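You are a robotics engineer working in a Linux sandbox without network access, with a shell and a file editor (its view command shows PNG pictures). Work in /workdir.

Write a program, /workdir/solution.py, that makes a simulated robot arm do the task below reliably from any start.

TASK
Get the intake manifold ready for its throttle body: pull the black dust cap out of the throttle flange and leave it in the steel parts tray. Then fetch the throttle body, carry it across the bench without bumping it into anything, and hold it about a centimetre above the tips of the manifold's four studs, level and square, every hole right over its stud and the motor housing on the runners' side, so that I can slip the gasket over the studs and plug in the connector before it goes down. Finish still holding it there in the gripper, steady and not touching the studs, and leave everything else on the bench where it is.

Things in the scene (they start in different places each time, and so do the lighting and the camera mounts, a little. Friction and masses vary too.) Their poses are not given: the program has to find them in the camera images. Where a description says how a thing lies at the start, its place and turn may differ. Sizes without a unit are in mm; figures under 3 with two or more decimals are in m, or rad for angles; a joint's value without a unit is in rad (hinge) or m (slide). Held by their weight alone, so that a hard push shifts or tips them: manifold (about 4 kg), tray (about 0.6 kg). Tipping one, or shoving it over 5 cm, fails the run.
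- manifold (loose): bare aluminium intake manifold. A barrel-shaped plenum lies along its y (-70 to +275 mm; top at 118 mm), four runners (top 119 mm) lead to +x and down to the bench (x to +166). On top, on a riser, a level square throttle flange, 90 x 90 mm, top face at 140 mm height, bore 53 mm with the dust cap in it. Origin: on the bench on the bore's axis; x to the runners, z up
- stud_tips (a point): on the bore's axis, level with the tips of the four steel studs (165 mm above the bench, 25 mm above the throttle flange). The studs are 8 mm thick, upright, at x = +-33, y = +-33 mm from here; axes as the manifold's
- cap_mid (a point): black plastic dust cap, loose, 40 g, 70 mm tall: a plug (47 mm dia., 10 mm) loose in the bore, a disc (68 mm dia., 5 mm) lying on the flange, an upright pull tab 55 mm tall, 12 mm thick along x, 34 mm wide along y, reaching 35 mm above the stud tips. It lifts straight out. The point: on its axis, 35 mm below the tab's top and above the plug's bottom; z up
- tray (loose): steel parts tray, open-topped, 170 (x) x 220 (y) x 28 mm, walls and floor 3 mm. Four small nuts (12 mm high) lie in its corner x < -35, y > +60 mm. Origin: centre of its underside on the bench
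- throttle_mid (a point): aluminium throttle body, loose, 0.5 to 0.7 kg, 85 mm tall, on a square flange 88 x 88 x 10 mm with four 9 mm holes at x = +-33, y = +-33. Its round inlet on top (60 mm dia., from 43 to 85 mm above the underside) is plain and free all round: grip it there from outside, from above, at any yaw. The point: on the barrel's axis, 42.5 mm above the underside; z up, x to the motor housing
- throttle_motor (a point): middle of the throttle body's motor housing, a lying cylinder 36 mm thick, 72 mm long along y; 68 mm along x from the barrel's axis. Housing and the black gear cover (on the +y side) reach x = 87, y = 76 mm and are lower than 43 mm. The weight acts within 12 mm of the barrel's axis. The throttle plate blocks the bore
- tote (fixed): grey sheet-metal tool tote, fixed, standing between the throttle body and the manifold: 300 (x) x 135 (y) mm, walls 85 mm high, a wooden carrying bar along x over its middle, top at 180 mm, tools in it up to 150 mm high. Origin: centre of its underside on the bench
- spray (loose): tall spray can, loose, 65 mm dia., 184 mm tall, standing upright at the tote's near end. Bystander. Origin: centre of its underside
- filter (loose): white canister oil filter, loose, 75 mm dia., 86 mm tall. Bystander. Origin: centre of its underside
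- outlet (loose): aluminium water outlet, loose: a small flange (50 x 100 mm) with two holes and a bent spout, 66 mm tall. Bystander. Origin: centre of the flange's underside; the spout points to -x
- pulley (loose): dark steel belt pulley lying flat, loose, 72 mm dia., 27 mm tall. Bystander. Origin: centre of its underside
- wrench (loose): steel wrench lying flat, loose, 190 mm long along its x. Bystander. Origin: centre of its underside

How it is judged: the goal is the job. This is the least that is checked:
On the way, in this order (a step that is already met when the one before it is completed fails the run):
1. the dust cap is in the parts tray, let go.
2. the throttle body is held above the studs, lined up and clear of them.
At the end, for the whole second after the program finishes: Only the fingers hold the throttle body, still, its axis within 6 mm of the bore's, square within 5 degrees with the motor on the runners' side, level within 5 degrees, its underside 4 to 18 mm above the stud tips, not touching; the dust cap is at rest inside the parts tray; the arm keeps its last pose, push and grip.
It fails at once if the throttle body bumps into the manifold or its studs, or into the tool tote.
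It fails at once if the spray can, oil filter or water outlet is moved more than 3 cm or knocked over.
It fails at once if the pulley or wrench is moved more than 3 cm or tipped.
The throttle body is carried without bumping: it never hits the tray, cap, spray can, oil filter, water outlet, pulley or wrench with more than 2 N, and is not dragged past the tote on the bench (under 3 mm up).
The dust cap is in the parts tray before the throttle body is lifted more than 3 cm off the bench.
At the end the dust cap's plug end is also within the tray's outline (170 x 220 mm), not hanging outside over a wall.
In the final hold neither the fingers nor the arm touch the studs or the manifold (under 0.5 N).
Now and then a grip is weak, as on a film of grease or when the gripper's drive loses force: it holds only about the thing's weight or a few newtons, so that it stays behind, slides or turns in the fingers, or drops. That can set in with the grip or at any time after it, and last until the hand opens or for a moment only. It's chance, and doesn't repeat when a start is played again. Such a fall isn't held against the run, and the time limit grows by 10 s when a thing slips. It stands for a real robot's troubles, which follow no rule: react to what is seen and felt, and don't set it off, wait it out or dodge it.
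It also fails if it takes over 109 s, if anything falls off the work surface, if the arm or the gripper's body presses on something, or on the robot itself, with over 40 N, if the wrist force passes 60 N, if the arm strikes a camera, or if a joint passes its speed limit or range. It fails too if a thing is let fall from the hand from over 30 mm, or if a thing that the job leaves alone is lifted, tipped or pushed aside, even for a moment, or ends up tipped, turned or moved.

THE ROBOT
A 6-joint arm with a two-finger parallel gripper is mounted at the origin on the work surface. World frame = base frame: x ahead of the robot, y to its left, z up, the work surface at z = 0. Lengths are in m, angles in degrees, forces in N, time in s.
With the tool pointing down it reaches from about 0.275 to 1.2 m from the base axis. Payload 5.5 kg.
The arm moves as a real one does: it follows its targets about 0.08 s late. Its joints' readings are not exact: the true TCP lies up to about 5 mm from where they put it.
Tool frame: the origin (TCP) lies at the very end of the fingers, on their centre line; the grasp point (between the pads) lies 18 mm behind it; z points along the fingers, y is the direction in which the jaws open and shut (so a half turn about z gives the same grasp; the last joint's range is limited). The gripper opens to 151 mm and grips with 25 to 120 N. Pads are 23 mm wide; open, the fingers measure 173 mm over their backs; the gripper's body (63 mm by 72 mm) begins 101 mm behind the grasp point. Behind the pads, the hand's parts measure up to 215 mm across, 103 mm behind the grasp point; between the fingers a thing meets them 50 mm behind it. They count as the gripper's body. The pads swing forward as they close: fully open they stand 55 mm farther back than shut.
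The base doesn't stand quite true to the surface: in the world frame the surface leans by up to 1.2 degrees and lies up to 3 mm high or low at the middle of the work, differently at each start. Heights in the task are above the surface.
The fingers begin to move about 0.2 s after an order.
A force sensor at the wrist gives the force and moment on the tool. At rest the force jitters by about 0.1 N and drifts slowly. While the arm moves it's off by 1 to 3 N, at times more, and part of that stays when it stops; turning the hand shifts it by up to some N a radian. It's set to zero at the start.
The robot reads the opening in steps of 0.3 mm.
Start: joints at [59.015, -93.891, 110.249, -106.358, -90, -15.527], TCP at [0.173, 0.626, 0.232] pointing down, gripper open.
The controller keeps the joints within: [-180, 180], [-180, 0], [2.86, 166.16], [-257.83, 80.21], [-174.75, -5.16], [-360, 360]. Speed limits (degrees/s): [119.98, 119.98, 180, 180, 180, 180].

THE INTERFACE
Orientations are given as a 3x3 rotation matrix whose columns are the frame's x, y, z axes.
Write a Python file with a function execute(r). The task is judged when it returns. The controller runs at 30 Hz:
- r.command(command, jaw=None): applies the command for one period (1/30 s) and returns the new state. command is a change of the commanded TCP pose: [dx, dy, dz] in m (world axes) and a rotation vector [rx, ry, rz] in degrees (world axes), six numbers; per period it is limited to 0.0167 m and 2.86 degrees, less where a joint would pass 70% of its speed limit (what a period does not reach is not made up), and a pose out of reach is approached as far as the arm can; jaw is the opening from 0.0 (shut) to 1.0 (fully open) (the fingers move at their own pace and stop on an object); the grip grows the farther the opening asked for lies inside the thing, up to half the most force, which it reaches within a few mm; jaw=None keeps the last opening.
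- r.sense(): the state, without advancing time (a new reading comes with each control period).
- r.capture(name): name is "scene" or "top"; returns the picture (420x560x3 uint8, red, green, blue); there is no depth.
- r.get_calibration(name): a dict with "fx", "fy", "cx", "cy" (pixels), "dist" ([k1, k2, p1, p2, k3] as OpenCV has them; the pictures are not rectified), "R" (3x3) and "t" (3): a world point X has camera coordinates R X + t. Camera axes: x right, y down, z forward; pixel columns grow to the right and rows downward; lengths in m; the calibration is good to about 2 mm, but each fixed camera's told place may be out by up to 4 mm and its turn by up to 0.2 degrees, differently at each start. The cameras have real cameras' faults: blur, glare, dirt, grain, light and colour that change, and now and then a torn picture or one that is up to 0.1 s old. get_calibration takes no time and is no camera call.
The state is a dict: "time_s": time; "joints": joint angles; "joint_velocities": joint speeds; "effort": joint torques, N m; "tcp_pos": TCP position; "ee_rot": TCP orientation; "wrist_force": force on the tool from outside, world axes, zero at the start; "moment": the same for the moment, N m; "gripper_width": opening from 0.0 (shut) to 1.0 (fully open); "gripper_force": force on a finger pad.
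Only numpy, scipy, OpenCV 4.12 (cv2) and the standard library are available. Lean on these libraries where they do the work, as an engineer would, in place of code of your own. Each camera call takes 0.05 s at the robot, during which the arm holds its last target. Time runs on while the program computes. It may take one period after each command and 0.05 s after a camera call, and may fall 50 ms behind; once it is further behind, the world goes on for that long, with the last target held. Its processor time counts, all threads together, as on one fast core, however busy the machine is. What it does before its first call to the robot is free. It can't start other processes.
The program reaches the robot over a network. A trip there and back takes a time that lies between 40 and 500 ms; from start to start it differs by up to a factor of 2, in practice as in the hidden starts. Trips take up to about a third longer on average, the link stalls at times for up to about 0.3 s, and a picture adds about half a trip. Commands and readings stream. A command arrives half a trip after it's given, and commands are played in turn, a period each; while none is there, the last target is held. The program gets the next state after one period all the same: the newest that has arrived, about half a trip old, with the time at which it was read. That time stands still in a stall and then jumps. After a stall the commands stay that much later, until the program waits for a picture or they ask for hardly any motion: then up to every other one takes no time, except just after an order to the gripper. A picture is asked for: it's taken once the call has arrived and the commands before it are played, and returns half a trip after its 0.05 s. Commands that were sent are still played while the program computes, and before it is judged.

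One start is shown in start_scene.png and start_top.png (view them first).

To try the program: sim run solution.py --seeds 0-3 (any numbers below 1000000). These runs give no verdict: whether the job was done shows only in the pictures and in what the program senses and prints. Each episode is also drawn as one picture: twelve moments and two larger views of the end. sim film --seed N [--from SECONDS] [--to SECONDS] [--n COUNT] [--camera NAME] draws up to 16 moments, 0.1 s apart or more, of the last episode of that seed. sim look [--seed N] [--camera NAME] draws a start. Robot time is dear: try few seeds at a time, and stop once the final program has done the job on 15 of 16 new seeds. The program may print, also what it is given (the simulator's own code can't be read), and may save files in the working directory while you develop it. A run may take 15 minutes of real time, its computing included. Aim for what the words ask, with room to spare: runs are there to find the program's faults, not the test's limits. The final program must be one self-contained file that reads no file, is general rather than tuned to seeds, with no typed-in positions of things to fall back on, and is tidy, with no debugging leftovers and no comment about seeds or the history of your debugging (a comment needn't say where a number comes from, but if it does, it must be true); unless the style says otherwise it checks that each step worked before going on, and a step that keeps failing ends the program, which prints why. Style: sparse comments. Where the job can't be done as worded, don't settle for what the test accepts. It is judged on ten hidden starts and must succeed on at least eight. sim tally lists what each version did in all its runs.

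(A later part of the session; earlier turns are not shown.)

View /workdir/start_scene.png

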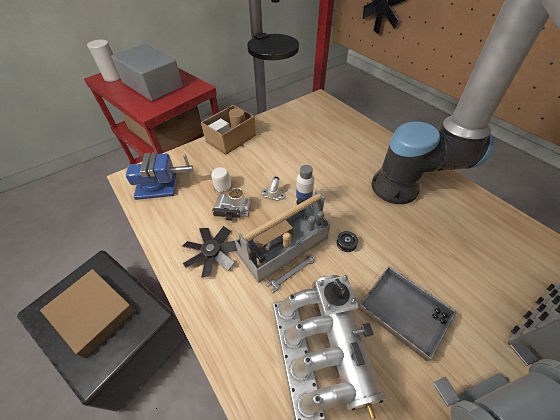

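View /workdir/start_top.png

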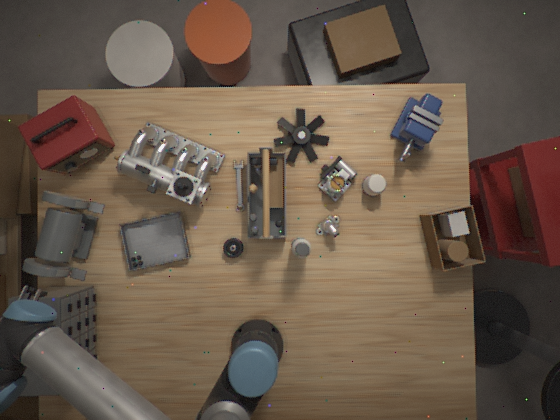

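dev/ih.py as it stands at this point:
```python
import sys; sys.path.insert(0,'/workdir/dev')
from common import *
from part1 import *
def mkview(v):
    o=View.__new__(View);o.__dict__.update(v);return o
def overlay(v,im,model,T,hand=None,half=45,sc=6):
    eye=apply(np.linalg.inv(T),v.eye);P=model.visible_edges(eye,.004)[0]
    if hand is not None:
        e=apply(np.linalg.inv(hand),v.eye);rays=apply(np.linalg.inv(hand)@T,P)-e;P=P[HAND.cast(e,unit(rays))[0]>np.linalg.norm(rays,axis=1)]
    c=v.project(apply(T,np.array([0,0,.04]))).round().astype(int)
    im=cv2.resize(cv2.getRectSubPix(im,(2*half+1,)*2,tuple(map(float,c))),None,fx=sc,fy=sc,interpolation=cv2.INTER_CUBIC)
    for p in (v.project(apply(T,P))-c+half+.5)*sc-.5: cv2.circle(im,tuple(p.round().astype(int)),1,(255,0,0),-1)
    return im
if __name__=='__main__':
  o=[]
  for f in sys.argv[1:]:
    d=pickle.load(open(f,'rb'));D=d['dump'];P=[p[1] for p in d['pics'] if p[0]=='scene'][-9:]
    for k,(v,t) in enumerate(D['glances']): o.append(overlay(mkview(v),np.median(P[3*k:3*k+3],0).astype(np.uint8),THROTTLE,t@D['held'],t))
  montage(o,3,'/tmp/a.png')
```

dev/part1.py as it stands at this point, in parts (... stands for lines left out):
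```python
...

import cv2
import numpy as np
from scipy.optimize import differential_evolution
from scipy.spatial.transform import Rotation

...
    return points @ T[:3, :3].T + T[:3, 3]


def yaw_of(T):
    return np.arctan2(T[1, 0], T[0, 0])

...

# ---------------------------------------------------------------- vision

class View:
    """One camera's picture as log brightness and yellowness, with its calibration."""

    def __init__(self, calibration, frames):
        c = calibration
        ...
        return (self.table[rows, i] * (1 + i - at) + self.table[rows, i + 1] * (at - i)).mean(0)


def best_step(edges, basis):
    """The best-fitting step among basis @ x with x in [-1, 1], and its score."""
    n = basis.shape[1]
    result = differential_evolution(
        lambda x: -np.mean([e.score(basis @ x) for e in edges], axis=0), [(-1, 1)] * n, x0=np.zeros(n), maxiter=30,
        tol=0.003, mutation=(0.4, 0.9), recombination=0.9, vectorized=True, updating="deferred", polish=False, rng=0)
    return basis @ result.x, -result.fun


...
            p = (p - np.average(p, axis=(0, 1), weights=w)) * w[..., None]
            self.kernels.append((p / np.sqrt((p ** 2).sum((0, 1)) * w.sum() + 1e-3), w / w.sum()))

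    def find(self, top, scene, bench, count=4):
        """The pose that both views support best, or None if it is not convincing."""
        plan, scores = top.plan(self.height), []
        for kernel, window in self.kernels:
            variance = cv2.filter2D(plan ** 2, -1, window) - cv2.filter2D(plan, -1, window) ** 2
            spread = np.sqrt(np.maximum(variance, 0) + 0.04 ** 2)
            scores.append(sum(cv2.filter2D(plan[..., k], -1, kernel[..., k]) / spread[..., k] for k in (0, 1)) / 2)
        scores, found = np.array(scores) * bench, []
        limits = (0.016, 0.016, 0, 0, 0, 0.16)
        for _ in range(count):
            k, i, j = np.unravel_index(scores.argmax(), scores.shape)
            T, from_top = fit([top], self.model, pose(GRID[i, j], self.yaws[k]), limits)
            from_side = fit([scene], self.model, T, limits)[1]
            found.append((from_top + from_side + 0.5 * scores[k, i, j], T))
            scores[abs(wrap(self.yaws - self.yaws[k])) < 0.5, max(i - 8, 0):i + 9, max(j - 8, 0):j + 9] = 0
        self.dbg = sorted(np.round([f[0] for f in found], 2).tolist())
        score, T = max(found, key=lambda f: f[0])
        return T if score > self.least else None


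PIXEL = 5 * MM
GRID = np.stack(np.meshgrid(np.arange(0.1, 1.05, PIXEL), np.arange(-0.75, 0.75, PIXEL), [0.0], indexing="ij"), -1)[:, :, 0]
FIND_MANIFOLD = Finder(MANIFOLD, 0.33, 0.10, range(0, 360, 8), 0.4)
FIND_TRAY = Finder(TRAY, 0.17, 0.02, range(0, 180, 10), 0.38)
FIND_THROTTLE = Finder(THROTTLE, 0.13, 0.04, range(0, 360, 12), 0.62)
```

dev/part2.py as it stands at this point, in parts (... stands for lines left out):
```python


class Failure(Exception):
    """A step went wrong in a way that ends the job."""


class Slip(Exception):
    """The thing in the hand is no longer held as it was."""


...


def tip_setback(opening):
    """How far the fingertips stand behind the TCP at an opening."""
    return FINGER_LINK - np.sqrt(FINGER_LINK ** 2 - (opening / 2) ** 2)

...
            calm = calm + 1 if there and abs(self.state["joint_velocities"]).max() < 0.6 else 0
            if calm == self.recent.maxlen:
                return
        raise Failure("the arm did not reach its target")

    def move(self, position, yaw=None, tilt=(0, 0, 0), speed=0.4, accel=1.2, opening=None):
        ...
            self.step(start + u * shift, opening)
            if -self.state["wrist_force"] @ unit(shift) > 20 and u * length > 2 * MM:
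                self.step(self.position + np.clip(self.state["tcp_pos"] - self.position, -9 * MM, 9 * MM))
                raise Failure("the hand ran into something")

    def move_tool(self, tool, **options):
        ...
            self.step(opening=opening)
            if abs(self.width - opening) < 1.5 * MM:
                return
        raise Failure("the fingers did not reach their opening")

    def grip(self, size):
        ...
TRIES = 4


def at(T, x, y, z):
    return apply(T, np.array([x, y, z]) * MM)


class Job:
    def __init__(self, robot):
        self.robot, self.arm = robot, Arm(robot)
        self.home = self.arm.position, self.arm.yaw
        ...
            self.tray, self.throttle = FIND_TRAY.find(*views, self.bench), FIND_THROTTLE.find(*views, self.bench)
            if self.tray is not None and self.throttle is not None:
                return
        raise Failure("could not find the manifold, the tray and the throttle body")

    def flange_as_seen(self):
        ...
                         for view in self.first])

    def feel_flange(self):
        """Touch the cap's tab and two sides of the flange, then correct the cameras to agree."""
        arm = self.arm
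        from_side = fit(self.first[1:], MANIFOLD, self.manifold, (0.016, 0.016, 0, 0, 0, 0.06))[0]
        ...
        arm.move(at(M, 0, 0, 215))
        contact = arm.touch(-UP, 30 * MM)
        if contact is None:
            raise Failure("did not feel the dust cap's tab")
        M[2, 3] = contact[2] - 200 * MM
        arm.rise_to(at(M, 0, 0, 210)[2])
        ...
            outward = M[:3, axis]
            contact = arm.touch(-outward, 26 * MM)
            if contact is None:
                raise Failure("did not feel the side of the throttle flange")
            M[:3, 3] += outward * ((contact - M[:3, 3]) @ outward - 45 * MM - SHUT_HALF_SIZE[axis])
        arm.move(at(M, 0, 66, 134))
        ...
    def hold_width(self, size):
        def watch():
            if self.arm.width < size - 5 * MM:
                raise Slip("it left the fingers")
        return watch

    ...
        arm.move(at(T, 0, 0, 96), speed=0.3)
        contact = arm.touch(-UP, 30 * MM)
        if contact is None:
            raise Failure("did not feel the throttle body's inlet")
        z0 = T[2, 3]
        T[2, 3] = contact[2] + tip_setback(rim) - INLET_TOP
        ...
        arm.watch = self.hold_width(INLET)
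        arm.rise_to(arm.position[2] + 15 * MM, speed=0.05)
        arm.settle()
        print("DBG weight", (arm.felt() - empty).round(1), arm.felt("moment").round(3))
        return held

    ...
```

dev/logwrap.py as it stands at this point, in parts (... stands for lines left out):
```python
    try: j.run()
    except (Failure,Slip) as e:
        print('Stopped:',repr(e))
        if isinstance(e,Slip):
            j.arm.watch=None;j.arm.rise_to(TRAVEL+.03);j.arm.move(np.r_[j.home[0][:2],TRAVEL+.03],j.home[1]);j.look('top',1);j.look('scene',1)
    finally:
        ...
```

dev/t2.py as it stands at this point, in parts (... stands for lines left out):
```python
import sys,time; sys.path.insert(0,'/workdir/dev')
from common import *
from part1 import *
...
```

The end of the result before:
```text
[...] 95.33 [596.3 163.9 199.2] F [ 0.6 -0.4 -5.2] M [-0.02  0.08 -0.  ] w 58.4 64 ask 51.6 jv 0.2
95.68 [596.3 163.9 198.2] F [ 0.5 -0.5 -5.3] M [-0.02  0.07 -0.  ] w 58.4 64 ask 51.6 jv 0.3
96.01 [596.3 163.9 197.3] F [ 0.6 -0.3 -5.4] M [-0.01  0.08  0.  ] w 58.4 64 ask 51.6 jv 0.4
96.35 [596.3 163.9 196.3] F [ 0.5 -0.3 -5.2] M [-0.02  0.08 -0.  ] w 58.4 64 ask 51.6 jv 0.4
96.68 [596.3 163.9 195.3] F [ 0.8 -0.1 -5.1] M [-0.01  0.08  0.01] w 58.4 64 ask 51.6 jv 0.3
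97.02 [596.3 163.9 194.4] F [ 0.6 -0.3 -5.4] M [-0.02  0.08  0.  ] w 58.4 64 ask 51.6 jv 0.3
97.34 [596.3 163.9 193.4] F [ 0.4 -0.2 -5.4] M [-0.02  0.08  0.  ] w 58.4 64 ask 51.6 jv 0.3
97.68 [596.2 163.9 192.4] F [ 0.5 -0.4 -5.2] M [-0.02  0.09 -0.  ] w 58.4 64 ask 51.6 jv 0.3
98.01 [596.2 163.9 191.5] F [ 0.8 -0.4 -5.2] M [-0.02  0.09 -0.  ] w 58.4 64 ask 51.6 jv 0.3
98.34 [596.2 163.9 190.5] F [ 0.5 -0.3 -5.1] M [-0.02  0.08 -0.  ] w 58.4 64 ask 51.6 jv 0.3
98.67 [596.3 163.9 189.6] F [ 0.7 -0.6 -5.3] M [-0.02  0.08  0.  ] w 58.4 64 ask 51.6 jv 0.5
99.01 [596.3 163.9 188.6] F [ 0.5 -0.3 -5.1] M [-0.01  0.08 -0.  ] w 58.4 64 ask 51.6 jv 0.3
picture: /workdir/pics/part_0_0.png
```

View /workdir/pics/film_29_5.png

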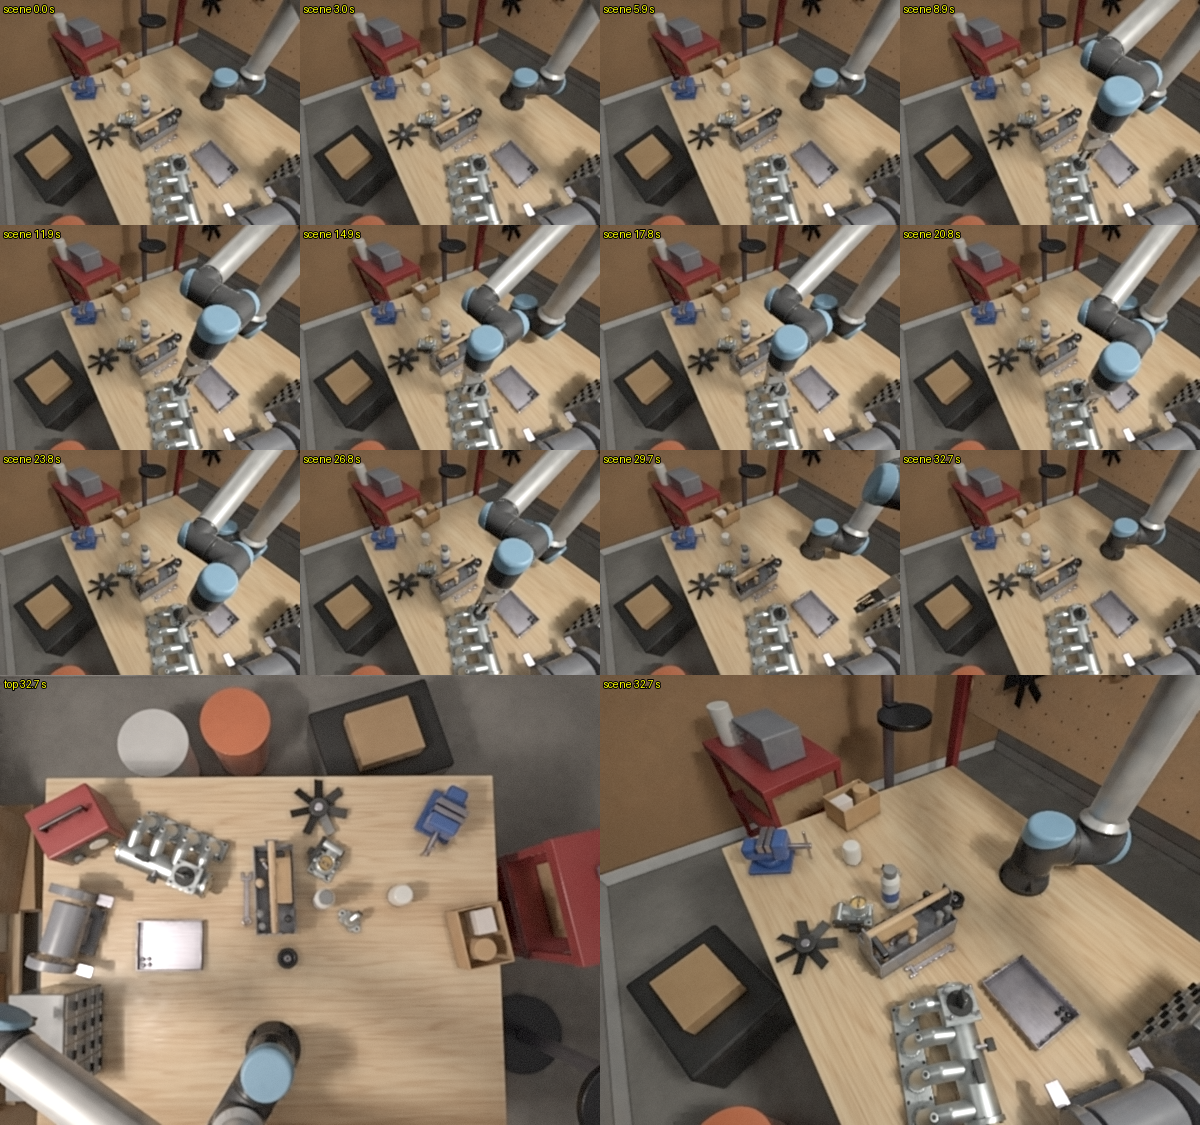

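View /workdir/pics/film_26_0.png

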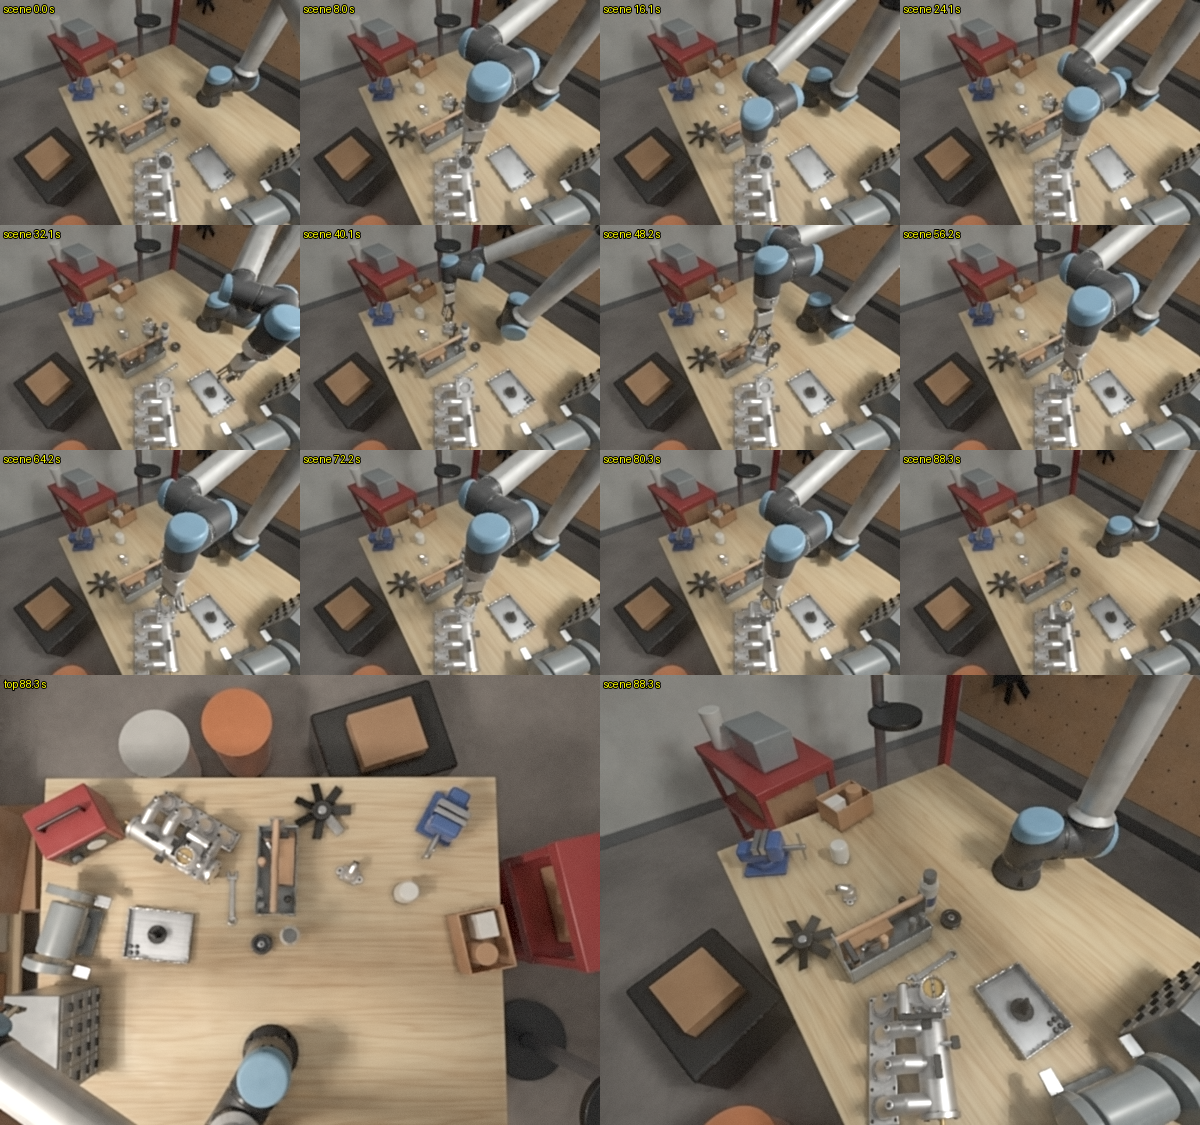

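```bash
cd /workdir; python3 - <<'E'
s=open('dev/part1.py').read()
s=s.replace('''    def find(self, top, scene, bench, count=4):
        """The pose that both views support best, or None if it is not convincing."""
        plan, scores = top.plan(self.height), []''','''    def find(self, top, scene, region, base=0.0):
        """The upright pose that both views support best, or None if it is not convincing."""
        plan, scores = top.plan(base + self.height), []''').replace("np.array(scores) * bench","np.array(scores) * region").replace("range(count)","range(4)").replace("pose(GRID[i, j], self.yaws[k])","pose(GRID[i, j] + base * UP, self.yaws[k])")
s=s.replace("        self.dbg = sorted(np.round([f[0] for f in found], 2).tolist())\n","")
s=s.replace('''def yaw_of(T):''','''def at(T, x, y, z):
    """The world position of a point given in mm in a frame."""
    return apply(T, np.array([x, y, z]) * MM)


def yaw_of(T):''').replace('''def wrap(''','''def tilt_of(T):
    return np.arccos(np.clip(T[2, 2], -1, 1))


def wrap(''')
s=s.replace('''

PIXEL = 5 * MM
GRID = np.stack(np.meshgrid(np.arange(0.1, 1.05, PIXEL), np.arange(-0.75, 0.75, PIXEL), [0.0], indexing="ij"), -1)[:, :, 0]
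''','''

''')
s=s.replace('''vision

class View''','''vision

PIXEL = 5 * MM
GRID = np.pad(np.moveaxis(np.mgrid[0.1:1.05:PIXEL, -0.75:0.75:PIXEL], 0, -1), [(0, 0), (0, 0), (0, 1)])


class View''')
s+='''

def new_dark_spot(before, after, region):
    """Where a cap-sized thing has appeared since the earlier (top, scene) views."""
    def darkening(old, new):
        change = old - new
        return np.clip(change - np.median(change, axis=(0, 1)), -1, 1) @ (1.0, 0.5)

    from_top = darkening(before[0].plan(0.03), after[0].plan(0.03))
    blobs = cv2.GaussianBlur(from_top, (0, 0), 3) - cv2.GaussianBlur(from_top, (0, 0), 12)
    spot = GRID[np.unravel_index(np.argmax(blobs * region), region.shape)] + 0.03 * UP
    sight = (after[0].eye - spot) / (after[0].eye - spot)[2]
    ray = spot + np.outer(np.arange(-0.015, 0.16, 0.002), sight)
    from_side = cv2.GaussianBlur(darkening(before[1].picture, after[1].picture), (0, 0), 5)
    return ray[np.argmax(map_coordinates(from_side, after[1].project(ray).T[::-1], order=1))]


def fit_cap(views, spot):
    """The cap's best pose, standing or lying any way round, with its middle near a spot."""
    turns = [(yaw, 0, 0) for yaw in (0, 60, 120)]
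    turns += [(yaw, lean, spin) for yaw in range(0, 360, 36) for lean, spin in ((35, 0), (115, 0), (107, 90))]
    fits = []
    for turn in turns:
        rotation = Rotation.from_euler("ZYZ", turn, degrees=True).as_matrix()
        T = pose(spot - 20 * MM * rotation[:, 2], rot=rotation)
        step, score = best_step([Edges(view, CAP, T) for view in views], np.diag((0.014,) * 3 + (0.3, 0.3, 0.5)), 8)
        fits.append((nudged(T, step), score))
    fits.sort(key=lambda f: -f[1])
    return max((fit(views, CAP, T, (0.01, 0.01, 0.01, 0.2, 0.2, 0.5)) for T, _ in fits[:5]), key=lambda f: f[1])
'''
s=s.replace("def best_step(edges, basis):","def best_step(edges, basis, effort=15):").replace('''        lambda x: -np.mean([e.score(basis @ x) for e in edges], axis=0), [(-1, 1)] * n, x0=np.zeros(n), maxiter=30,
        tol=0.003, mutation=(0.4, 0.9), recombination=0.9, vectorized=True, updating="deferred", polish=False, rng=0)''','''        lambda x: -np.mean([e.score(basis @ x) for e in edges], axis=0), [(-1, 1)] * n, x0=np.zeros(n),
        popsize=effort, maxiter=2 * effort, tol=0.003, mutation=(0.4, 0.9), recombination=0.9,
        vectorized=True, updating="deferred", polish=False, rng=0)''')
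s=s.replace("from scipy.optimize","from scipy.ndimage import map_coordinates\nfrom scipy.optimize")
open('dev/part1.py','w').write(s)
E
cat > dev/part2.py <<'E'


# ---------------------------------------------------------------- arm

RATE = 30
OPENING = 151 * MM
FINGER_LINK = 80 * MM
SHUT_HALF_SIZE = (10.7 * MM, 12.5 * MM)  # of the shut fingertips, along and across the jaws
FIRM = 40.0  # pad force (N) of a sound grip, at least
YAW_LIMIT = np.radians(290)


class Failure(Exception):
    """A step went wrong in a way that ends the job."""


class Slip(Exception):
    """The thing in the hand is no longer held as it was."""


def pointing_down(yaw):
    c, s = np.cos(yaw), np.sin(yaw)
    return np.array([[c, s, 0], [s, -c, 0], [0, 0, -1.0]])


def tip_setback(opening):
    """How far the fingertips stand behind the TCP at an opening."""
    return FINGER_LINK - np.sqrt(FINGER_LINK ** 2 - (opening / 2) ** 2)


def raised(T, height):
    return pose(height * UP) @ T


class Arm:
    """Keeps the commanded pose as position, unwrapped yaw and a tilt, and watches the grip."""

    def __init__(self, robot):
        self.robot, self.state = robot, robot.sense()
        self.position, self.rotation = np.array(self.state["tcp_pos"]), np.array(self.state["ee_rot"])
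        self.yaw, self.tilt, self.stride = yaw_of(self.rotation), np.zeros(3), np.zeros(3)
        self.recent = deque([self.state], maxlen=5)
        self.held_width, self.insist_on_firm, self.weak_periods = None, False, 0

    @property
    def width(self):
        return self.state["gripper_width"] * OPENING

    @property
    def tool(self):
        return pose(self.state["tcp_pos"], rot=self.state["ee_rot"])

    def felt(self, key="wrist_force"):
        return np.mean([state[key] for state in self.recent], axis=0)

    def step(self, position=None, opening=None):
        position = self.position if position is None else position
        rotation = Rotation.from_rotvec(self.tilt).as_matrix() @ pointing_down(self.yaw)
        turn = Rotation.from_matrix(rotation @ self.rotation.T).as_rotvec(degrees=True)
        self.stride = position - self.position
        self.state = self.robot.command(np.r_[self.stride, turn], None if opening is None else opening / OPENING)
        self.position, self.rotation = position, rotation
        self.recent.append(self.state)
        if self.held_width is not None:
            self.watch_grip()

    def watch_grip(self):
        self.weak_periods = self.weak_periods + 1 if self.state["gripper_force"] < FIRM else 0
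        if self.width < self.held_width - 5 * MM and self.weak_periods:
            self.held_width = None
            raise Slip("it left the fingers")
        if self.insist_on_firm and self.weak_periods > 0.4 * RATE:
            raise Slip("the grip went weak")

    def brake(self):
        self.insist_on_firm = False
        for stride in np.outer(np.linspace(0.9, 0, 8), self.stride):
            self.step(self.position + stride)

    def settle(self):
        calm = 0
        for _ in range(4 * RATE):
            self.step()
            there = np.linalg.norm(self.state["tcp_pos"] - self.position) < 2 * MM
            calm = calm + 1 if there and np.abs(self.state["joint_velocities"]).max() < 0.6 else 0
            if calm == self.recent.maxlen:
                return
        raise Failure("the arm did not reach its target")

    def move(self, position, yaw=None, tilt=(0, 0, 0), speed=0.4, opening=None):
        """A smooth straight move; it stops and fails if it runs into something."""
        start, start_yaw, start_tilt = self.position, self.yaw, self.tilt
        shift, lean = position - start, tilt - start_tilt
        turn = 0.0 if yaw is None else yaw - start_yaw
        length, angle = np.linalg.norm(shift), abs(turn) + np.linalg.norm(lean)
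        seconds = max(np.pi / 2 * length / speed, 2 * np.sqrt(length), 1.15 * angle, np.sqrt(angle))
        for u in 0.5 - 0.5 * np.cos(np.linspace(0, np.pi, int(seconds * RATE) + 2)[1:]):
            self.yaw, self.tilt = start_yaw + u * turn, start_tilt + u * lean
            self.step(start + u * shift, opening)
            if -self.state["wrist_force"] @ unit(shift) > 25 and (self.state["tcp_pos"] - start) @ unit(shift) > 3 * MM:
                self.step(self.position + np.clip(self.state["tcp_pos"] - self.position, -9 * MM, 9 * MM))
                raise Failure("the hand ran into something")

    def move_tool(self, tool, **options):
        yaw = self.yaw + wrap(yaw_of(tool) - self.yaw)
        if abs(yaw) > YAW_LIMIT:
            yaw -= np.copysign(2 * np.pi, yaw)
        tilt = Rotation.from_matrix(tool[:3, :3] @ pointing_down(yaw).T).as_rotvec()
        self.move(tool[:3, 3], yaw, tilt, **options)

    def rise_to(self, height, **options):
        if height > self.position[2]:
            self.move(np.r_[self.position[:2], height], tilt=self.tilt, **options)

    def touch(self, direction, reach, lead=1.7 * MM):
        """Creep until contact and back off a little; returns where it touched, or None.

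        The target never runs more than `lead` ahead of the newest reading, which bounds the
        contact force whatever the network delay.
        """
        self.settle()
        start, force, moment = self.position, self.felt(), self.felt("moment")
        sag = self.state["tcp_pos"] - start
        for _ in range(15 * RATE):
            push = -(self.state["wrist_force"] - force) @ direction
            twist = np.cross(UP, direction) @ (self.state["moment"] - moment)
            if push > 2.5 or twist > 0.35:
                contact = np.array(self.state["tcp_pos"])
                self.step(contact - sag - 1.0 * MM * direction)
                return contact
            if (self.position - start) @ direction > reach:
                break
            ahead = (self.position + sag - self.state["tcp_pos"]) @ direction
            self.step(self.position + direction * np.clip(lead - ahead, 0, lead / 7))
        return None

    def open_to(self, opening):
        self.held_width = None
        for _ in range(3 * RATE):
            self.step(opening=opening)
            if abs(self.width - opening) < 1.5 * MM:
                return
        raise Failure("the fingers did not reach their opening")

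    def grip(self, smallest, largest):
        """Close gently on a thing of about this size, and watch the grip from then on."""
        for opening in np.arange(self.width, smallest - 60 * MM, -1.5 * MM):
            self.step(opening=max(opening, smallest - 15 * MM, 0.0))
            if min(state["gripper_force"] for state in self.recent) > FIRM:
                break
        if not smallest - 4 * MM < self.width < largest + 4 * MM:
            raise Slip("the fingers did not close on it")
        self.held_width, self.insist_on_firm, self.weak_periods = self.width, False, 0


# ---------------------------------------------------------------- the job

TRAVEL = 0.29  # height of the TCP when crossing the bench
STUD_TIPS, HOLD_GAP, LOOK_GAP = 165 * MM, 10 * MM, 80 * MM
INLET, INLET_TOP = 60 * MM, 85 * MM
INLET_GRIP = 48 * MM - tip_setback(INLET)  # TCP above the throttle body's underside
CAP_GRIP = 38 * MM  # TCP above the plug's bottom
CAP_SEEN, HELD_SEEN = 0.25, 0.11  # least convincing edge scores
LAST_REGRIP = 84.0  # later than this (s) there is no time to carry the throttle body back
TRIES = 4


class Job:
    def __init__(self, robot):
        self.robot, self.arm = robot, Arm(robot)
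        self.home = np.r_[self.arm.position[:2], TRAVEL + 0.03]
        self.shift = {"top": np.zeros(3), "scene": np.zeros(3)}

    def run(self):
        self.survey()
        self.feel_flange()
        self.remove_cap()
        self.present_throttle()

    def look(self, name, frames=3):
        view = View(self.robot.get_calibration(name), [self.robot.capture(name) for _ in range(frames)])
        view.move_by(self.shift[name])
        return view

    def tool_over(self, T, height, yaw):
        """The tool on a frame's z axis, pointing along it, at the nearer of two equal yaws."""
        yaw = self.arm.yaw + wrap(yaw - self.arm.yaw, np.pi)
        return T @ pose(height * UP, rot=pointing_down(yaw - yaw_of(T)))

    # ---- finding things

    def survey(self):
        for _ in range(TRIES):
            self.first = views = self.look("top"), self.look("scene")
            self.bench = bench_mask(views[0])
            self.manifold = FIND_MANIFOLD.find(*views, self.bench)
            if self.manifold is None:
                continue
            rest = self.bench & ~footprint(self.manifold, (-60, 180), (-80, 280))
            self.tray, self.throttle = FIND_TRAY.find(*views, rest), FIND_THROTTLE.find(*views, rest)
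            if self.tray is not None and self.throttle is not None:
                return
        raise Failure("could not find the manifold, the tray and the throttle body")

    def feel_flange(self):
        """Touch the cap's tab and two sides of the flange, then correct the cameras to agree."""
        arm = self.arm
        from_side = fit(self.first[1:], MANIFOLD, self.manifold, (0.016, 0.016, 0, 0, 0, 0.06))[0]
        yaw = yaw_of(self.manifold) + wrap(yaw_of(from_side) - yaw_of(self.manifold)) / 2
        self.manifold = M = pose((self.manifold + from_side)[:3, 3] / 2, yaw)
        arm.move(self.home, opening=0.0)
        arm.move_tool(self.tool_over(M, 260 * MM, yaw + np.pi / 2))
        arm.move(at(M, 0, 0, 214))
        contact = arm.touch(-UP, 28 * MM, lead=1.5 * MM)
        if contact is None:
            raise Failure("did not feel the dust cap's tab")
        M[2, 3] = contact[2] - 200 * MM
        arm.rise_to(at(M, 0, 0, 210)[2])
        seen = [fit([view], FLANGE, M, (0.012, 0.012, 0, 0, 0, 0), spacing=3 * MM)[0][:3, 3] for view in self.first]
        M[:3, 3] = np.average(seen, axis=0, weights=(1, 2))
        for axis, path in enumerate([[(68, 0, 210), (68, 0, 134)], [(68, 0, 134), (68, 69, 134), (0, 69, 134)]]):
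            for point in path:
                arm.move(at(M, *point), speed=0.15)
            outward = M[:3, axis]
            contact = arm.touch(-outward, 26 * MM, lead=1.4 * MM)
            if contact is None:
                raise Failure("did not feel the side of the throttle flange")
            M[:3, 3] += outward * ((contact - M[:3, 3]) @ outward - 45 * MM - SHUT_HALF_SIZE[axis])
        arm.move(at(M, 0, 66, 134))
        for name, view, origin in zip(self.shift, self.first, seen):
            self.shift[name] = M[:3, 3] - origin
            view.move_by(self.shift[name])
        for T in (self.tray, self.throttle):
            T[:3, 3] += self.shift["top"] + M[2, 3] * UP
        self.grip_yaw = self.free_yaw(self.first[0])

    def free_yaw(self, top):
        """The hand's yaw at which the fingers come down beside the inlet over the barest bench."""
        yellow = top.plan(self.throttle[2, 3] + 0.06)[..., 1]
        offset = (GRID - self.throttle[:3, 3])[..., :2]
        distance = np.linalg.norm(offset, axis=-1)
        near = (distance < 0.14) & ~footprint(self.throttle, (-56, 97), (-56, 70))
        wood = np.percentile(yellow[distance < 0.2], 70)
        clutter = np.clip(1.6 - 2 * yellow[near] / wood, 0, 1) * (0.14 - distance[near])
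        yaws = np.radians(np.arange(0, 180, 5))
        off_line = offset[near] @ [np.cos(yaws), np.sin(yaws)]
        return yaws[np.argmin(clutter @ np.exp(-(off_line / 0.04) ** 2))]

    # ---- the dust cap

    def remove_cap(self):
        arm = self.arm
        cap = raised(self.manifold, 130 * MM)
        for _ in range(TRIES):
            try:
                cap = self.carry_cap(cap)
            except Slip as slip:
                print(f"{arm.state['time_s']:.1f} s, dust cap: {slip}")
                arm.held_width = None
                arm.brake()
            arm.rise_to(TRAVEL)
            arm.move_tool(self.tool_over(self.throttle, TRAVEL, self.grip_yaw), opening=38 * MM)
            cap = self.locate_cap(cap)
            x, y, z = np.abs(apply(np.linalg.inv(self.tray) @ cap, CAP.outline(UP, 5 * MM)[0])).T
            if x.max() < 87 * MM and y.max() < 112 * MM and z.min() < 20 * MM:
                return
        raise Failure("could not get the dust cap into the tray")

    def locate_cap(self, expected):
        for _ in range(2):
            views = self.look("top", 2), self.look("scene", 2)
            cap, score = fit(views, CAP, expected, (0.008, 0.008, 0.008, 0, 0, 0.2))
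            print("DBG cap", round(score, 2), ((cap - expected)[:3, 3] / MM).round(1))
            if score > CAP_SEEN:
                return expected if np.linalg.norm((cap - expected)[:3, 3]) < 4 * MM else cap
            away = np.minimum(*(np.linalg.norm(GRID - T[:3, 3], axis=-1) for T in (self.manifold, self.tray)))
            spots = new_dark_spot(self.first, views, self.bench & (away < 0.25)), at(self.manifold, 0, 0, 160)
            cap, score = max((fit_cap(views, spot) for spot in spots), key=lambda f: f[1])
            print("DBG cap search", round(score, 2), cap[:3, 3].round(3), np.degrees(tilt_of(cap)), spots[0])
            if score > 0.6 * CAP_SEEN:
                return cap
        raise Failure("lost sight of the dust cap")

    def carry_cap(self, cap):
        """Take the cap by its tab, or across its disc if it lies, and set it down in the tray."""
        arm = self.arm
        if tilt_of(cap) < np.radians(40):
            grasp, size, opening = self.tool_over(cap, CAP_GRIP, yaw_of(cap) + np.pi / 2), (12 * MM, 36 * MM), 40 * MM
        else:
            axis_yaw = np.arctan2(cap[1, 2], cap[0, 2])
            grasp, size, opening = self.tool_over(pose(at(cap, 0, 0, 12.5)), -22 * MM, axis_yaw), (60 * MM, 68 * MM), 90 * MM
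        above = grasp @ pose(-50 * MM * UP)
        if np.linalg.norm((arm.position - above[:3, 3])[:2]) > 0.1:
            arm.move_tool(raised(above, max(TRAVEL - 0.03 - above[2, 3], 0)), opening=opening)
        arm.rise_to(above[2, 3])
        arm.move_tool(above, speed=0.25, opening=opening)
        for _ in range(TRIES):
            arm.open_to(opening)
            arm.move_tool(grasp, speed=0.1)
            arm.grip(*size)
            arm.rise_to(grasp[2, 3] + 5 * MM)
            arm.settle()
            if not arm.weak_periods:
                break
            print(f"{arm.state['time_s']:.1f} s, dust cap: weak grip, taking it again")
        else:
            raise Failure("the grip on the dust cap stays weak")

        held = np.linalg.inv(grasp) @ cap
        level = pose(rot=pointing_down(arm.yaw))
        hang = -apply(level @ held, CAP.outline(UP, 5 * MM)[0])[:, 2].min()
        place = pose(at(self.tray, 0, 0, 3) + hang * UP) @ level
        arm.rise_to(self.manifold[2, 3] + 0.22 + hang, speed=0.2)
        arm.move_tool(raised(place, arm.position[2] - place[2, 3]))
        arm.move_tool(raised(place, 28 * MM), speed=0.25)
        contact = arm.touch(-UP, 39 * MM, lead=2 * MM)
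        arm.open_to(opening)
        return (place if contact is None else pose(contact) @ level) @ held

    # ---- the throttle body

    def present_throttle(self):
        arm = self.arm
        stereo = fit(self.first, THROTTLE, self.throttle, (0.008, 0.008, 0.016, 0, 0, 0.05))[0]
        self.throttle = pose((stereo + self.throttle)[:3, 3] / 2, yaw_of(stereo))
        self.feel_inlet(self.first)
        for _ in range(TRIES):
            try:
                return self.hold_over_studs(self.lift_throttle())
            except Slip as slip:
                print(f"{arm.state['time_s']:.1f} s, throttle body: {slip}")
            self.put_back()
            if not self.still_in_place():
                self.feel_inlet(self.find_throttle())
        raise Failure("the throttle body keeps slipping")

    def feel_inlet(self, views):
        """Touch the inlet's rim for its height, then fix its place from both views."""
        arm, T, rim = self.arm, self.throttle, 38 * MM
        arm.move_tool(self.tool_over(T, INLET_TOP + 11 * MM, self.grip_yaw), speed=0.3, opening=rim)
        contact = arm.touch(-T[:3, 2], 30 * MM)
        if contact is None:
            raise Failure("did not feel the throttle body's inlet")
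        T = T @ pose((apply(np.linalg.inv(T), contact)[2] + tip_setback(rim) - INLET_TOP) * UP)
        print("DBG inlet dz", round((T - self.throttle)[2, 3] / MM, 1))
        arm.move(at(T, 0, 0, 90), tilt=arm.tilt)
        from_top, self.side_fit = (fit([view], THROTTLE, T, (0.008, 0.008, 0, 0, 0, 0.05)) for view in views)
        T[:3, 3] = (2 * from_top[0] + self.side_fit[0])[:3, 3] / 3
        self.throttle = T

    def lift_throttle(self):
        """Grip the inlet and check that the hand bears the weight; returns the pose in the tool frame."""
        arm = self.arm
        self.grasp = self.tool_over(self.throttle, INLET_GRIP, self.grip_yaw)
        arm.open_to(INLET + 26 * MM)
        arm.move_tool(self.grasp @ pose(-48 * MM * UP))
        arm.move_tool(self.grasp, speed=0.08)
        arm.settle()
        empty = arm.felt()
        arm.grip(INLET, INLET)
        held = np.linalg.inv(self.grasp) @ self.throttle
        arm.rise_to(self.grasp[2, 3] + 10 * MM, speed=0.05)
        arm.settle()
        print("DBG weight", (empty - arm.felt()).round(1), arm.state["time_s"])
        if arm.weak_periods or (empty - arm.felt())[2] < 3.8:
            raise Slip("the grip does not bear it")
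        return held

    def glance(self):
        self.arm.settle()
        return self.look("scene"), self.arm.tool

    def in_hand(self, glances, held, limits):
        """Refit the pose in the tool frame over what flat pads leave free: shift, slide, twist and tip."""
        for scale in (1.0, 0.35):
            across, jaws, along = held[:3, :3]
            pivot = apply(np.linalg.inv(held), -(18 * MM + tip_setback(INLET)) * UP)
            moves = np.array([np.r_[across, 0, 0, 0], np.r_[along, 0, 0, 0], np.r_[0, 0, 0, UP],
                              np.r_[np.cross(pivot, jaws), jaws]])
            edges = [Edges(view, THROTTLE, tool @ held, 3 * MM, hand=tool) for view, tool in glances]
            step, score = best_step(edges, (scale * moves.T * limits)[:, np.flatnonzero(limits)])
            held = nudged(held, step)
        return held, score

    def hold_over_studs(self, held):
        arm = self.arm

        def tool_for(gap, turn=0.0):
            return self.manifold @ pose((STUD_TIPS + gap) * UP, turn) @ np.linalg.inv(held)

        def slid_and_tipped(old, new):
            return abs((new - old)[2, 3]), tilt_of(np.linalg.inv(old) @ new)

        arm.insist_on_firm = arm.state["time_s"] < LAST_REGRIP
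        aside = np.copysign(np.radians(70), wrap(yaw_of(self.throttle) - yaw_of(self.manifold)))
        for _ in range(TRIES):
            arm.rise_to(tool_for(LOOK_GAP)[2, 3], speed=0.2)
            glances = []
            for turn in (aside, 0.0):
                arm.move_tool(tool_for(LOOK_GAP, turn), speed=0.35)
                glances.append(self.glance())
            loose, score = self.in_hand(glances, held, (0.014, 0.02, 0.17, 0.25))
            slid, tipped = slid_and_tipped(held, loose)
            print("DBG loose", round(score, 3), ((loose - held)[:3, 3] / MM).round(1), np.degrees(tipped).round(1), arm.state["time_s"])
            self.dump = dict(glances=glances, first=held, M=self.manifold)
            if score < HELD_SEEN or (arm.insist_on_firm and (slid > 14 * MM or tipped > np.radians(12))):
                raise Slip("it has shifted in the fingers")
            moved = slid > 3.5 * MM or tipped > np.radians(2.5)
            held = loose if moved else self.in_hand(glances, held, (0.012, 0, 0.17, 0))[0]
            print("DBG held", moved, ((held - self.dump["first"])[:3, 3] / MM).round(1), np.degrees(wrap(yaw_of(held) - yaw_of(self.dump["first"]))).round(1))
            check = (0, 0.012, 0.1, 0.15)
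            before, score_before = self.in_hand(glances[1:], held, check)

            sag = arm.tool[:3, 3] - arm.position
            arm.move_tool(pose(-sag) @ tool_for(HOLD_GAP), speed=0.08)
            last = self.glance()
            after, score = self.in_hand([last], held, check)
            slid, tipped = slid_and_tipped(before, after)
            print("DBG last", round(score_before, 3), round(score, 3), round(slid / MM, 1), np.degrees(tipped).round(1), arm.state["time_s"])
            self.dump.update(held=held, glances=glances + [last])
            arm.settle()
            if slid < 4 * MM and tipped < np.radians(3.5) and score > 0.6 * score_before and not arm.weak_periods:
                return
        raise Failure("the throttle body does not stay steady over the studs")

    def put_back(self):
        """Set the throttle body down where it was taken, if it is still in the hand, and let go."""
        arm = self.arm
        try:
            arm.brake()
            if arm.held_width is not None:
                height = arm.position[2] - self.grasp[2, 3]
                if np.linalg.norm((arm.position - self.grasp[:3, 3])[:2]) > 5 * MM:
                    arm.rise_to(TRAVEL, speed=0.15)
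                    height = arm.position[2] - self.grasp[2, 3]
                    arm.move_tool(raised(self.grasp, height), speed=0.35)
                height = min(height, 42 * MM)
                arm.move_tool(raised(self.grasp, height), speed=0.2)
                arm.touch(-UP, height, lead=2 * MM)
        except Slip as slip:
            print(f"{arm.state['time_s']:.1f} s, throttle body: {slip}")
            arm.brake()
        arm.rise_to(self.grasp[2, 3])
        arm.open_to(INLET + 26 * MM)
        arm.rise_to(self.grasp[2, 3] + 48 * MM)

    def still_in_place(self):
        """Check with the scene camera that the throttle body stands below the hand, and update its pose."""
        if np.linalg.norm((self.arm.position - self.grasp[:3, 3])[:2]) > 5 * MM:
            return False
        view, _ = self.glance()
        was, score_was = self.side_fit
        now, score = fit([view], THROTTLE, was, (0.016, 0.016, 0, 0, 0, 0.25))
        print("DBG in place", round(score_was, 2), round(score, 2), ((now - was)[:3, 3] / MM).round(1), np.degrees(wrap(yaw_of(now) - yaw_of(was))).round(1))
        if score < 0.65 * score_was:
            return False
        self.throttle, self.side_fit = now @ np.linalg.inv(was) @ self.throttle, (now, score_was)
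        return True

    def find_throttle(self):
        """Look for the fallen throttle body, on the bench or on top of things, and move over it."""
        arm = self.arm
        arm.rise_to(TRAVEL)
        arm.move(self.home)
        views = self.look("top"), self.look("scene")
        for base in self.manifold[2, 3] + np.array([0, 0.15, 0.1, 0.05]):
            T = FIND_THROTTLE.find(*views, self.bench, base)
            if T is not None:
                break
        else:
            raise Failure("the throttle body fell and is not standing where its inlet can be gripped")
        T = fit(views, THROTTLE, T, (0.015, 0.015, 0.03, 0.3, 0.3, 0.1))[0]
        print("DBG found", base, T[:3, 3].round(3), np.degrees(tilt_of(T)))
        if tilt_of(T) < np.radians(6):
            T = fit(views, THROTTLE, pose(T[:3, 3], yaw_of(T)), (0.006, 0.006, 0.006, 0, 0, 0.05))[0]
        self.throttle = T
        self.grip_yaw = self.free_yaw(views[0])
        above = self.tool_over(T, INLET_TOP + 0.04, self.grip_yaw)
        arm.move_tool(raised(above, max(TRAVEL - above[2, 3], 0)), opening=38 * MM)
        arm.move_tool(above, speed=0.3)
        return views


def execute(r):
    try:
        Job(r).run()
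        print("Done: the cap is in the tray and the throttle body is held over the studs.")
    except Failure as reason:
        print("Stopped:", reason)
E
python3 - <<'E'
s=open('/workdir/dev/logwrap.py').read()
a=s.index("        if isinstance(e,Slip)");b=s.index("    finally")
open('/workdir/dev/logwrap.py','w').write(s[:a]+s[b:])
E
cat > dev/t3.py <<'E'
import sys,time; sys.path.insert(0,'/workdir/dev')
from ih import *
exec(open('dev/part2.py').read())
np.set_printoptions(precision=1,suppress=True)
for f in sorted(glob.glob('data/r_*.pkl')):
    d=pickle.load(open(f,'rb'));T=[p[1] for p in d['pics'] if p[0]=='top'];S=[p[1] for p in d['pics'] if p[0]=='scene']
    def V(n,fr):
        v=View(d['cal'][n],fr);v.move_by(d['shift'][n]);return v
    v0=V('top',T[:3]),V('scene',S[:3]);v1=V('top',T[3:4]),V('scene',S[3:4])
    bore=raised(d['M'],.13);tr=pose(at(d['tray'],0,0,3),yaw_of(d['M']));L=(.008,.008,.008,0,0,.2)
    away=np.minimum(*(np.linalg.norm(GRID-T[:3,3],axis=-1) for T in(d['M'],d['tray'])))
    t0=time.process_time();sp=new_dark_spot(v0,v1,bench_mask(v0[0])&(away<.25));c,s=fit_cap(v1,sp);t0=time.process_time()-t0
    print(f,'bore with/without %.2f %.2f tray with/without %.2f %.2f'%tuple(fit(v,CAP,T,L)[1] for v,T in((v0,bore),(v1,bore),(v1,tr),(v0,tr))),'spot',(sp-tr[:3,3])/MM,'fit',(c-tr)[:3,3]/MM,np.degrees([tilt_of(c),wrap(yaw_of(c)-yaw_of(tr),np.pi)]),'%.2f null %.2f t %.1f'%(s,fit_cap(v1,at(d['M'],0,0,160))[1],t0))
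E
OPENBLAS_NUM_THREADS=1 python3 dev/t3.py
```

```text
data/r_215430000.pkl bore with/without 0.26 0.09 tray with/without 0.23 0.04 spot [-9.  -6.2 13.6] fit [-1.7  0.5 -1.6] [1.9 4.4] 0.22 null 0.14 t 0.8
data/r_215430028.pkl bore with/without 0.29 0.10 tray with/without 0.28 0.04 spot [10.4 -5.5 21.8] fit [ 2.2 -0.4  7.1] [ 4.3 -0.9] 0.30 null 0.16 t 0.8
data/r_215430029.pkl bore with/without 0.31 0.05 tray with/without 0.24 0.08 spot [ 3.3  0.3 12.4] fit [-5.   3.7 -0.8] [26.1 36. ] 0.26 null 0.17 t 0.7
data/r_215430039.pkl bore with/without 0.18 0.06 tray with/without 0.21 0.05 spot [-116.2 -218.1  107.1] fit [-110.3 -238.2  119.4] [111.1  41.9] 0.21 null 0.14 t 0.8
data/r_215509597.pkl bore with/without 0.31 0.06 tray with/without 0.25 0.08 spot [ 3.2  0.3 12.3] fit [0.  3.3 1.3] [  0.2 -20.6] 0.26 null 0.18 t 0.8
data/r_215509628.pkl bore with/without 0.26 0.09 tray with/without 0.23 0.04 spot [-9.  -6.2 13.6] fit [-1.9 -0.2 -1.2] [ 1.6 15. ] 0.21 null 0.14 t 0.7
data/r_215509643.pkl bore with/without 0.28 0.09 tray with/without 0.28 0.04 spot [10.4 -5.5 21.8] fit [ 1.8 -0.4  6.7] [ 6.1 -3.8] 0.30 null 0.15 t 0.7
data/r_215509652.pkl bore with/without 0.18 0.06 tray with/without 0.20 0.05 spot [-3.4  2.3 11.1] fit [-0.6  1.4 -1.2] [ 0.7 -6.9] 0.20 null 0.14 t 0.7
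data/r_215645014.pkl bore with/without 0.31 0.06 tray with/without 0.23 0.08 spot [ 3.2 -1.1 16.4] fit [-0.1  3.1  1.9] [  0.8 -25.5] 0.23 null 0.18 t 0.7
data/r_215760367.pkl bore with/without 0.26 0.10 tray with/without 0.23 0.04 spot [-9.  -6.2 13.6] fit [-1.6 -0.  -1.4] [ 1.8 16.7] 0.22 null 0.13 t 0.7
data/r_215760413.pkl bore with/without 0.29 0.08 tray with/without 0.27 0.06 spot [-174.6 -178.8  131.6] fit [-164.2 -211.2  157.5] [114.9  59.3] 0.18 null 0.16 t 0.7
data/r_215760419.pkl bore with/without 0.24 0.27 tray with/without 0.04 0.07 spot [-69.  -78.9   9.4] fit [ -82.8 -125.5   11.2] [88.  20.5] 0.15 null 0.25 t 0.8
```

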